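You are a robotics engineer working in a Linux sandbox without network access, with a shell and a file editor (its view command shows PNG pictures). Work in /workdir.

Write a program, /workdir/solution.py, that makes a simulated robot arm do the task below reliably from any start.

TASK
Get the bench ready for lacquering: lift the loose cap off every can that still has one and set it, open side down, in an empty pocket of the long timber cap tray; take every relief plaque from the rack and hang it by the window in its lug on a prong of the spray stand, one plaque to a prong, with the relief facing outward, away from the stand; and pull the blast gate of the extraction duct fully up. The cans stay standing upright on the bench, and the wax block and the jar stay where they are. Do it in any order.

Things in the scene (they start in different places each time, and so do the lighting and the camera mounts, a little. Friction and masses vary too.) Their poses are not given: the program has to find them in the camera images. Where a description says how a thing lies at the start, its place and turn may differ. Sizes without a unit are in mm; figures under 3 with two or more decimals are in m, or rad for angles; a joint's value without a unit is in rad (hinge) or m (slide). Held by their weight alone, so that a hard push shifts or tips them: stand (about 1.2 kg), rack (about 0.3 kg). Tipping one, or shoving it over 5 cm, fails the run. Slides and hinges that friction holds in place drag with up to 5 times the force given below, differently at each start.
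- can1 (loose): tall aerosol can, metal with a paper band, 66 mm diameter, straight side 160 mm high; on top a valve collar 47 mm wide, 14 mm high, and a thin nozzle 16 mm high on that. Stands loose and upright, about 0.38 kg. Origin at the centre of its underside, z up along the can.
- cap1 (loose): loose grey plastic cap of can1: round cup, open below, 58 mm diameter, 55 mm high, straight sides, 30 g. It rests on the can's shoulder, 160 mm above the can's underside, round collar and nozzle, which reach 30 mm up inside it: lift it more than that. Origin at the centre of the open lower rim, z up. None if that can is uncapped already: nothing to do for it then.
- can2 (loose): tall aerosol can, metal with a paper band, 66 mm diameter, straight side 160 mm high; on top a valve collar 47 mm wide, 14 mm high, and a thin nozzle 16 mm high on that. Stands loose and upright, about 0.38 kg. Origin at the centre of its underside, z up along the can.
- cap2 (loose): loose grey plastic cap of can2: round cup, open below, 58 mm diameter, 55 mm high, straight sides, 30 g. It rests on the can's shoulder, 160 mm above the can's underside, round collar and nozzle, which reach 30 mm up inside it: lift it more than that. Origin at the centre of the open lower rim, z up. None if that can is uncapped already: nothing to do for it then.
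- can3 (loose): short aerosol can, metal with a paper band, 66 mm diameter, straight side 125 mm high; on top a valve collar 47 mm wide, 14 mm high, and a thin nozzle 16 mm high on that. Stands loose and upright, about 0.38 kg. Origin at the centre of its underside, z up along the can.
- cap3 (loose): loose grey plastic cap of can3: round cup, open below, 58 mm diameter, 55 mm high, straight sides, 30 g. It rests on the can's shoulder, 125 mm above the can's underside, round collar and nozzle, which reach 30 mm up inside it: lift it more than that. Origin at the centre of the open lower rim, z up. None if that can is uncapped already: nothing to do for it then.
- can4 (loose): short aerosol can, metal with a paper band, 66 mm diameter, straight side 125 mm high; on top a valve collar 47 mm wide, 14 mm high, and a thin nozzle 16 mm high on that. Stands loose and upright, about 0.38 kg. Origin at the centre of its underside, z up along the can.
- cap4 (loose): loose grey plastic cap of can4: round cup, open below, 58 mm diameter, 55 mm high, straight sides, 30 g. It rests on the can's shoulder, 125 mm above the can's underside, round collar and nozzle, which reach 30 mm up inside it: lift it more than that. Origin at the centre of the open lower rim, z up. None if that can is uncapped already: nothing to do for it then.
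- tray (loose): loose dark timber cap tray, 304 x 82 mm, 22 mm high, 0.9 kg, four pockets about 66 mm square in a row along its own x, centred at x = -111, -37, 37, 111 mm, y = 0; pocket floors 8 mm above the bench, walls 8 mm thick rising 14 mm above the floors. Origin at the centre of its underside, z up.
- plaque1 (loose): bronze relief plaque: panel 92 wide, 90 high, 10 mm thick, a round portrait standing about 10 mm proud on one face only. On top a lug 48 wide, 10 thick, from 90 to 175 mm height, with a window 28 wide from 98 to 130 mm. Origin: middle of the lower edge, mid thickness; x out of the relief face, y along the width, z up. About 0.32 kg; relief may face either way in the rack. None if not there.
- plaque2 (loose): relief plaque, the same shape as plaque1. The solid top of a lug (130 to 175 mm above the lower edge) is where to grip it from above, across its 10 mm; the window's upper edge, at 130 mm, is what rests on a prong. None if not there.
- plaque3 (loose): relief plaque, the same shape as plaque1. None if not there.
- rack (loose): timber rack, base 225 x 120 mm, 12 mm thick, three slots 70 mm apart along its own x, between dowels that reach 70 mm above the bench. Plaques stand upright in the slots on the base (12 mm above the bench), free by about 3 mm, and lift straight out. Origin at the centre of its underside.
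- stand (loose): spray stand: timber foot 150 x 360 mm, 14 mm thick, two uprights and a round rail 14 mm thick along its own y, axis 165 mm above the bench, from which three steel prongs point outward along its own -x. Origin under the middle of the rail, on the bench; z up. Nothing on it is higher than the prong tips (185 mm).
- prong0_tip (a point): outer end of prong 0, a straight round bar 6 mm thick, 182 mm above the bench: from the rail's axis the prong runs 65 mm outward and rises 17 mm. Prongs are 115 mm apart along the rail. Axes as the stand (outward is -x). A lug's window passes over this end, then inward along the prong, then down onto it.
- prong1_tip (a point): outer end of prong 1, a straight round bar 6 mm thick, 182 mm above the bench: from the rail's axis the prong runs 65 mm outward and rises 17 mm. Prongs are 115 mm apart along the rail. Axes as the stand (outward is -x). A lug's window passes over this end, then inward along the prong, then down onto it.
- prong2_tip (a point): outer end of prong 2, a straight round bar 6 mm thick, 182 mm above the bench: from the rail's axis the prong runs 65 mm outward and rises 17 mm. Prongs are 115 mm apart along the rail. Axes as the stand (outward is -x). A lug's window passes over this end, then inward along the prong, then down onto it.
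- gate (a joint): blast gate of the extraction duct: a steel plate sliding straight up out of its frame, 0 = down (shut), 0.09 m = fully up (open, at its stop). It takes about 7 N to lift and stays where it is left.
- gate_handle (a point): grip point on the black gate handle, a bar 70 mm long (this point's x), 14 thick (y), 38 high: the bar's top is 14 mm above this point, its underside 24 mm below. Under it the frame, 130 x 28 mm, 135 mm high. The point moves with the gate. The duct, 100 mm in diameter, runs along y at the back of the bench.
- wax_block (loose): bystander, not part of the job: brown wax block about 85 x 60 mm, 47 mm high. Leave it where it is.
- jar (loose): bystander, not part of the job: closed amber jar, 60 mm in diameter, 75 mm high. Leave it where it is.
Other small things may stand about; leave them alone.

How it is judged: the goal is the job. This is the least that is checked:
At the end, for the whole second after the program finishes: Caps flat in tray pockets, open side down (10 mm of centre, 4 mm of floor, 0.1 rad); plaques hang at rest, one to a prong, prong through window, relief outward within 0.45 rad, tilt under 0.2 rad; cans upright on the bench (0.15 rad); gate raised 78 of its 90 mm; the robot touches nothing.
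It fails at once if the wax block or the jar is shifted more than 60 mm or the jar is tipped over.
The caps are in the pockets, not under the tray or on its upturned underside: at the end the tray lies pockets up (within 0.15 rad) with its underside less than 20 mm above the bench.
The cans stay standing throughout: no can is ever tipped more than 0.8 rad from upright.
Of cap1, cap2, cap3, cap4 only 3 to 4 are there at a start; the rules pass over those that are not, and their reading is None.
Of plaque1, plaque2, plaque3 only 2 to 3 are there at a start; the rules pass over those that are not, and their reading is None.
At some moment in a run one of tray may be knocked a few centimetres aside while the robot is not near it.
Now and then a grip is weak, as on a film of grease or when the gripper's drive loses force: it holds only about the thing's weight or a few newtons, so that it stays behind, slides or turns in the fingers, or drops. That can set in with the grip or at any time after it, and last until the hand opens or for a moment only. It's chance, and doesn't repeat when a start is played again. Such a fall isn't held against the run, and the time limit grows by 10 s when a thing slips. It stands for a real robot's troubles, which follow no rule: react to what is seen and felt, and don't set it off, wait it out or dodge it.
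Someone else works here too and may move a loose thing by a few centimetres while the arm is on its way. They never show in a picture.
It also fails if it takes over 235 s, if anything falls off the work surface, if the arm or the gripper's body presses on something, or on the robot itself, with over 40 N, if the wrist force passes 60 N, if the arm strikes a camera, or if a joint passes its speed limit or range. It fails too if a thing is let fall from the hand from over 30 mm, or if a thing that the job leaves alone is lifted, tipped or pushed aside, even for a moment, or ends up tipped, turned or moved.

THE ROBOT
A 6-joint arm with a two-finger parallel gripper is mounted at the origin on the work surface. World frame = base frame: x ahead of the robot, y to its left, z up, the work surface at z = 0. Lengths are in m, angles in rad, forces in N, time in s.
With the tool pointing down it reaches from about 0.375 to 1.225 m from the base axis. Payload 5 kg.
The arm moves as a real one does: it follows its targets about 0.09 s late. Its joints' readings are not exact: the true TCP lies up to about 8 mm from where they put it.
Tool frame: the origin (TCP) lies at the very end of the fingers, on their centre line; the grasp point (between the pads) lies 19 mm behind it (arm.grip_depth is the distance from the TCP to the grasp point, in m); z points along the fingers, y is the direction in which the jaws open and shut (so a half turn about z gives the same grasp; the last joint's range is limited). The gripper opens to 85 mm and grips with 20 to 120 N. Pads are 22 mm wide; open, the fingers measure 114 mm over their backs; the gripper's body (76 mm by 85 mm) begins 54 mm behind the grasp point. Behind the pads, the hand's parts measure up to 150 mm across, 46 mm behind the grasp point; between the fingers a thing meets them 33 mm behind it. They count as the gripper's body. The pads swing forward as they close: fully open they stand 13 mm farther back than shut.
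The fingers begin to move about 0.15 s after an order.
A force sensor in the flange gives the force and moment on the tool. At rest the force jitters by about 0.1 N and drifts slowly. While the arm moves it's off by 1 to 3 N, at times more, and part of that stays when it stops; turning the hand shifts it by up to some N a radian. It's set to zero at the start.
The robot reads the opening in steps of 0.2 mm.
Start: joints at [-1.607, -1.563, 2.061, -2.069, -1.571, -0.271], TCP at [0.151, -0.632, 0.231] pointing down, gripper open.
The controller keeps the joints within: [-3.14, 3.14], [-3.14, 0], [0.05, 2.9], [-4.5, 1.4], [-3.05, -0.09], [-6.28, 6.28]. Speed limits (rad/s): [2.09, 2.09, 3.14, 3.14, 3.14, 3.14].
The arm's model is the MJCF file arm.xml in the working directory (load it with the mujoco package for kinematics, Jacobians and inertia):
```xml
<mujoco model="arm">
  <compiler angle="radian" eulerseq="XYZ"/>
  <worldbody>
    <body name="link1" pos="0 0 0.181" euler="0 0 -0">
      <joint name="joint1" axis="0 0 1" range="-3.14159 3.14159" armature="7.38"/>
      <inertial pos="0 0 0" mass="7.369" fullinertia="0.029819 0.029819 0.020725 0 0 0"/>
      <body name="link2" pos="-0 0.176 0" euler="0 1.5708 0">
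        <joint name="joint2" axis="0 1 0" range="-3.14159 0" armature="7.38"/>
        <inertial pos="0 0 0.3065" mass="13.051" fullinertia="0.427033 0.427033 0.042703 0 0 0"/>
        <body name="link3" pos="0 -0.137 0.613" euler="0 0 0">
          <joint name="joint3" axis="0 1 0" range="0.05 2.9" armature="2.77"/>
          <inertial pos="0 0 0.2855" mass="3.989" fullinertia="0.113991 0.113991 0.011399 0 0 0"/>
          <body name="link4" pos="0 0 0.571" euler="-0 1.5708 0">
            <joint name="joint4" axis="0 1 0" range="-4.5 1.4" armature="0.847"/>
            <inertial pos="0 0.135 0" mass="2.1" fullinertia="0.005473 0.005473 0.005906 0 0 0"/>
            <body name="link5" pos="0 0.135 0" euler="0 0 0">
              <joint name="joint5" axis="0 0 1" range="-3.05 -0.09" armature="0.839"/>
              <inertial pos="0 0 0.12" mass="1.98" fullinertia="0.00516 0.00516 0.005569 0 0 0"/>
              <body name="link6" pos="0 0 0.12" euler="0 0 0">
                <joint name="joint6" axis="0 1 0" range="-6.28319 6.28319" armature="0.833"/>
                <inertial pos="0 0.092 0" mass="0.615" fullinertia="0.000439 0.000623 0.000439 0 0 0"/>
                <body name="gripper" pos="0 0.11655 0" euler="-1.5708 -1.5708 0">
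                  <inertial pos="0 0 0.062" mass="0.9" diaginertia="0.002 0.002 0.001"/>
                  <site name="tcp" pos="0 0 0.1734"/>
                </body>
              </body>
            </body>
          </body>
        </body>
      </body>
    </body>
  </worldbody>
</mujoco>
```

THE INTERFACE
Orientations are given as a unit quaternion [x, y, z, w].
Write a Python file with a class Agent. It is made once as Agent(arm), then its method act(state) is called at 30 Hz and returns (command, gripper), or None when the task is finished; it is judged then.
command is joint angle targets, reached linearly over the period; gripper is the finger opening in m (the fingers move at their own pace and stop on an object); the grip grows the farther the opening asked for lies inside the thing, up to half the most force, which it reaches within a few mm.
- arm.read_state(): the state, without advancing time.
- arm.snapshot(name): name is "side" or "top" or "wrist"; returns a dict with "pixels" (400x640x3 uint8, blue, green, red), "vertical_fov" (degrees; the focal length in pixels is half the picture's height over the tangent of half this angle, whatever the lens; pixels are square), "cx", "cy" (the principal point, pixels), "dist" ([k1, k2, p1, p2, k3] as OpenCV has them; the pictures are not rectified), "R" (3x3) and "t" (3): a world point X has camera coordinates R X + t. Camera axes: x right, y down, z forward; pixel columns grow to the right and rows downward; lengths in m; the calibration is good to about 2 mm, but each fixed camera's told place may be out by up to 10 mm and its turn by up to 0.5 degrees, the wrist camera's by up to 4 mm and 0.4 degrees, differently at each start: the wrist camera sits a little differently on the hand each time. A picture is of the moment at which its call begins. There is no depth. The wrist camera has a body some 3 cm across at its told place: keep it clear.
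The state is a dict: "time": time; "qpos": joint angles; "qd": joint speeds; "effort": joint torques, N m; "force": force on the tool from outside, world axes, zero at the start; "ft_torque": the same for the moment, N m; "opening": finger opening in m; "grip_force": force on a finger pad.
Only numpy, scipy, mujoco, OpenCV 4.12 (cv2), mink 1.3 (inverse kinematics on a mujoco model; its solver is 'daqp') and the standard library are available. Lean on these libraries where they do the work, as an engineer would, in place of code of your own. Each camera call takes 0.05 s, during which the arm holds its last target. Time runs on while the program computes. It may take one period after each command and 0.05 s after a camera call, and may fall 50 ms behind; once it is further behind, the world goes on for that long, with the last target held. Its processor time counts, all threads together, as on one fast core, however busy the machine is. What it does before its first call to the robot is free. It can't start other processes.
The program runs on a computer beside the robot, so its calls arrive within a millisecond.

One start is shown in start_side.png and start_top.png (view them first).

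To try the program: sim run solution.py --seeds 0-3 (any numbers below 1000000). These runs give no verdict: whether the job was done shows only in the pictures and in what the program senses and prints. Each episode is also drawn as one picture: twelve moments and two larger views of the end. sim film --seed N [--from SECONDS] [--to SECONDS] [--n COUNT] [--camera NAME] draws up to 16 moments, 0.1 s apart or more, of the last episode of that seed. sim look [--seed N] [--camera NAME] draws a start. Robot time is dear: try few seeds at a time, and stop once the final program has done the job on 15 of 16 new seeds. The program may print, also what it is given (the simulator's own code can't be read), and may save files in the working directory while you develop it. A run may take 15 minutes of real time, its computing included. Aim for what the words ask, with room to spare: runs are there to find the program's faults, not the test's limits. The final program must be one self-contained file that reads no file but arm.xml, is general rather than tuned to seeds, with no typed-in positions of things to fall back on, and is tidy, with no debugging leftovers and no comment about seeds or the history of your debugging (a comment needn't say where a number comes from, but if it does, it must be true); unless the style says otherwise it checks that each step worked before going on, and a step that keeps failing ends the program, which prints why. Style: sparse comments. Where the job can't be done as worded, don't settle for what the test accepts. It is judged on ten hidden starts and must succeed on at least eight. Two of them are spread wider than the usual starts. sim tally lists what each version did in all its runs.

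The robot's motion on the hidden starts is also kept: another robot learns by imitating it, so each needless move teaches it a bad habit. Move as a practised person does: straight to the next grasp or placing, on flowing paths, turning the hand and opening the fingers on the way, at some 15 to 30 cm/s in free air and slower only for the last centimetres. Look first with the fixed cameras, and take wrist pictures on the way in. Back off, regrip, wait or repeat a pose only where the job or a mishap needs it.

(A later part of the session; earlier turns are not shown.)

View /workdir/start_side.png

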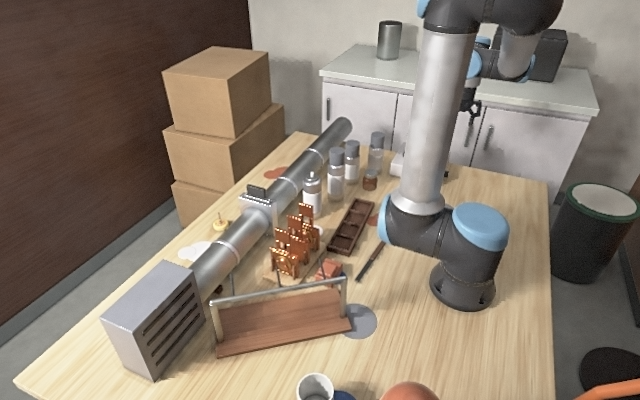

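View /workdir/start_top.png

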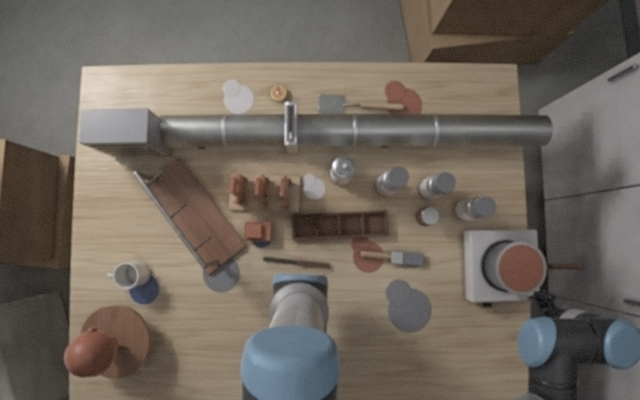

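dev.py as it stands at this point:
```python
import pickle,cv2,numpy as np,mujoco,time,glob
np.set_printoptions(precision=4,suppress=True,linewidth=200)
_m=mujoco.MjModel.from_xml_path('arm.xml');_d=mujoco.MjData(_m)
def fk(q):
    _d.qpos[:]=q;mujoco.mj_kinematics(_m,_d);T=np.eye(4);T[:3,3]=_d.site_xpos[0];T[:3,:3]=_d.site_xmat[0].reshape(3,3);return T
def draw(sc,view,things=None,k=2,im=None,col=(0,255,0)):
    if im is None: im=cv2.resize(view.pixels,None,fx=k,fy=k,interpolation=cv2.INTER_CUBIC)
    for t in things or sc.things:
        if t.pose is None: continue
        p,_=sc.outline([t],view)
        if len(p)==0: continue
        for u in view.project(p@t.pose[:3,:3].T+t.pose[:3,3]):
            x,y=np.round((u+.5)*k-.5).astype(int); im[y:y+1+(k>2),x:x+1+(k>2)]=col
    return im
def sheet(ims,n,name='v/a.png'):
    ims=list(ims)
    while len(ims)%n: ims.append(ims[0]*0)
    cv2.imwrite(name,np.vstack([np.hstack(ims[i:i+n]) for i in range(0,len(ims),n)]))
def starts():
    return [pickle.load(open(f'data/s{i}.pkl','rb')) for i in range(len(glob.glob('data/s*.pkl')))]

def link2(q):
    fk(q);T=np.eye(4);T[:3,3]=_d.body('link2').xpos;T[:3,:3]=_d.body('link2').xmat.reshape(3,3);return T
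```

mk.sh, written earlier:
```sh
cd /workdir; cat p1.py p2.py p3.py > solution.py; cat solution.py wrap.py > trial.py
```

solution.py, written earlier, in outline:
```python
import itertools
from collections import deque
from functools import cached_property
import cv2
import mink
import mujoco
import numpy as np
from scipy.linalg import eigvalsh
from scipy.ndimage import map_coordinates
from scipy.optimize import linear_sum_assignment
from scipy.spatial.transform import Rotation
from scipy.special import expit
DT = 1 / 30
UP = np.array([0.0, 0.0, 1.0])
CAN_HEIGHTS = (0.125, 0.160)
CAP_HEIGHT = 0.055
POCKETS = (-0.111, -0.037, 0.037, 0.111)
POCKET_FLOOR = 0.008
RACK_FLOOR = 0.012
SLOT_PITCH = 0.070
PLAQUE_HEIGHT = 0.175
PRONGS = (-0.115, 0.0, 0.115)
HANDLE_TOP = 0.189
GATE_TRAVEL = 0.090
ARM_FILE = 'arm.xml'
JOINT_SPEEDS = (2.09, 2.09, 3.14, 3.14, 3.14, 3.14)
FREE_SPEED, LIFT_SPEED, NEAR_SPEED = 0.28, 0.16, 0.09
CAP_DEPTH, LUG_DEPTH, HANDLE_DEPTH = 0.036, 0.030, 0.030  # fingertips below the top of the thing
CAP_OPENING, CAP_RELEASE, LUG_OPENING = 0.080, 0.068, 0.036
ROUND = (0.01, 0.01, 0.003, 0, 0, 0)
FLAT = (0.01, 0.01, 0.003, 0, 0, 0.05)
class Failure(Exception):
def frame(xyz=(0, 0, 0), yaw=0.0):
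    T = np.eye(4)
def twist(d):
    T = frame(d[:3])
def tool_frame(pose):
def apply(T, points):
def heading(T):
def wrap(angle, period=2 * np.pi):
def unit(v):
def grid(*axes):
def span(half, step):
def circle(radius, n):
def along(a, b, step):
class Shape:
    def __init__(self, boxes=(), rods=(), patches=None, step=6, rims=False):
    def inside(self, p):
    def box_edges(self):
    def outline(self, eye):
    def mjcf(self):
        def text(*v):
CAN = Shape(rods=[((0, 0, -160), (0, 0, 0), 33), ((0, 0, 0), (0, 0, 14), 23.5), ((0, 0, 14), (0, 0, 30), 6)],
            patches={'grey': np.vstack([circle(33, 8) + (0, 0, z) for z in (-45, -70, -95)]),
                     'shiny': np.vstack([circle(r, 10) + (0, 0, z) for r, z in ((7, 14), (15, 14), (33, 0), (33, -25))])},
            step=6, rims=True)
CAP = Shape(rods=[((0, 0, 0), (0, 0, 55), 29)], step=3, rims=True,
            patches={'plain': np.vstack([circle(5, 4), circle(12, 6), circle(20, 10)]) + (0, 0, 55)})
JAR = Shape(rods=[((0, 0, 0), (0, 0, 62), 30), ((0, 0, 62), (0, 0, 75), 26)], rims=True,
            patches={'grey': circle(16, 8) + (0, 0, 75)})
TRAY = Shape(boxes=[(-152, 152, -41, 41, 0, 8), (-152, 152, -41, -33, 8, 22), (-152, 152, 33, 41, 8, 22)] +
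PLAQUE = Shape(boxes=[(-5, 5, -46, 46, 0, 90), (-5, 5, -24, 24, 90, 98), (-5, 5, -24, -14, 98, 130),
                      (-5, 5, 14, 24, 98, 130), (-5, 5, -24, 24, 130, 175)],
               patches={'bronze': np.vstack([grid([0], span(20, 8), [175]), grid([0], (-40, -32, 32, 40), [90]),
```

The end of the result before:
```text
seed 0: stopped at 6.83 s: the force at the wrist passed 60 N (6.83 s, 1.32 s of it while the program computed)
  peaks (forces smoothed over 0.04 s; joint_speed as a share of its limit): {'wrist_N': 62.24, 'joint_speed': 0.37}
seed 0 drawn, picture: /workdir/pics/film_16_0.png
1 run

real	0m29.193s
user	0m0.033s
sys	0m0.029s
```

```bash
cd /workdir; cat > wrap.py <<'E'

# ---- dev wrapper
import pickle as _pk, time as _tm, hashlib as _h, traceback as _tb
_Base=Agent
class _Arm:
    def __init__(s,arm,ag): s.a=arm;s.ag=ag
    def read_state(s): return s.a.read_state()
    def snapshot(s,n):
        st=s.a.read_state();c=s.a.snapshot(n);ag=s.ag
        if ag.f is None:
            k=_h.md5(c['R'].tobytes()).hexdigest()[:4];ag.f=open(f'data/r_{k}.pkl','wb');_print('log',k)
        ag.ids[id(c['pixels'])]=len(ag.keep);ag.keep.append(c['pixels']);ag.put('shot',dict(name=n,st=st,shot=c));return c
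_print=print
_ag=[None]
def print(*a): _print('%6.2f'%_ag[0].state['time'],*a,flush=True)
_refine=Scene.refine
def _ref(sc,group,view,*a,**k):
    p0=group[0].pose;q=_refine(sc,group,view,*a,**k);ag=_ag[0]
    i=sc.things.index(group[0]);nm=[n for n,v in globals().items() if v is group[0].shape][0]
    ag.put('fit',dict(shot=ag.ids[id(view.pixels)],nm=nm,i=i,g=[sc.things.index(t) for t in group],q=q,p0=p0,poses=[t.pose for t in sc.things],ext=view.extrinsic,bench=view.bench,tool=getattr(view,'tool',None),held=group[0] is ag.load))
    return q
Scene.refine=_ref
class Agent(_Base):
    def __init__(s,arm):
        _ag[0]=s;s.f=None;s.ids={};s.keep=[]
        super().__init__(_Arm(arm,s))
    def put(s,k,v):
        if s.f: _pk.dump((k,v),s.f);s.f.flush()
    def act(s,st):
        t=_tm.process_time()
        try: r=super().act(st)
        except Exception: _print(_tb.format_exc()); r=None
        names=[];g=s.job
        while g is not None and hasattr(g,'gi_code'): names.append(g.gi_code.co_name);g=g.gi_yieldfrom
        s.put('tick',dict(st=st,q=None if r is None else r[0],grip=s.grip,cpu=_tm.process_time()-t,target=s.mover.target,nq=len(s.mover.queue),where=names))
        if r is None: _print('relief',[round(float(v),2) for v in s.relief.values()])
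        return r
E
cat >> dev.py <<'E'
def load(k):
    o=dict(shot=[],fit=[],tick=[])
    with open(f'data/r_{k}.pkl','rb') as f:
        try:
            while 1: a,b=pickle.load(f);o[a].append(b)
        except Exception: pass
    return o
E
cat > show.py <<'E'
from dev import *
import sys
from solution import *
k=sys.argv[1];mode=sys.argv[2];t0=float(sys.argv[3]) if len(sys.argv)>3 else 0;t1=float(sys.argv[4]) if len(sys.argv)>4 else 999
o=load(k)
if 't' in mode:
    ev=int(sys.argv[5]) if len(sys.argv)>5 else 1
    for x in [x for x in o['tick'] if t0<=x['st']['time']<=t1][::ev]:
        s=x['st'];T=fk(s['qpos']);print('%.2f'%s['time'],(T[:3,3]*1000).round(1),'%.2f'%heading(T),'tz%.1f'%(x['target'][2]*1000),'F',s['force'].round(1),'o%.1f/%.0f g%.0f'%(s['opening']*1000,x['grip']*1000,s['grip_force']),'cpu%.0f'%(x['cpu']*1000),x['nq'],'>'.join(x['where'][-3:]))
sc=Scene();ims=[]
for j,sh in enumerate(o['shot']):
    t=sh['st']['time']
    if not t0<=t<=t1 or j<3: continue
    fits=[f for f in o['fit'] if f['shot']==j];T=fk(sh['st']['qpos'])
    if 'f' in mode:
        print('%d t=%.2f'%(j,t),(T[:3,3]*1000).round(0),'%.2f'%heading(T))
        for f in fits:
            P=f['poses'][f['i']]
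            if f['held']:
                H=np.linalg.inv(f['tool']@np.diag([1,-1,-1,1.]))@P;print('     held',f['nm'],(H[:3,3]*1000).round(1),'tilt',H[:2,2].round(3),'q%.2f'%f['q'])
            else: print('    ',f['nm'],f['i'],(P[:3,3]*1000).round(1),'%.3f'%heading(P),'q%.2f'%f['q'],'d',((P-f['p0'])[:3,3]*1000).round(1),P[:2,2].round(2) if abs(P[:2,2]).max()>.005 else '')
    if 'i' in mode:
        v=View(sh['shot'],(.15,.25));im=v.pixels.copy()
        for f in {f['i']:f for f in fits}.values():
            v.extrinsic=f['ext']
            for th,p in zip(sc.things,f['poses']): th.pose=p
            draw(sc,v,[sc.things[i] for i in f['g']],k=1,im=im,col=(0,255,0) if f['q']>.35 else (255,0,255))
        cv2.putText(im,'%d t=%.1f'%(j,t),(5,18),0,.6,(0,255,255),2);ims.append(im)
if ims: sheet(ims[:15],3)
E
sh mk.sh; sim run trial.py --seeds 0
```

```text
seed 0: stopped at 7.35 s: the force at the wrist passed 60 N (7.35 s, 1.83 s of it while the program computed)
  peaks (forces smoothed over 0.04 s; joint_speed as a share of its limit): {'wrist_N': 60.29, 'joint_speed': 0.37}
  printed:
    log 5d53
seed 0 drawn, picture: /workdir/pics/film_17_0.png
1 run
```

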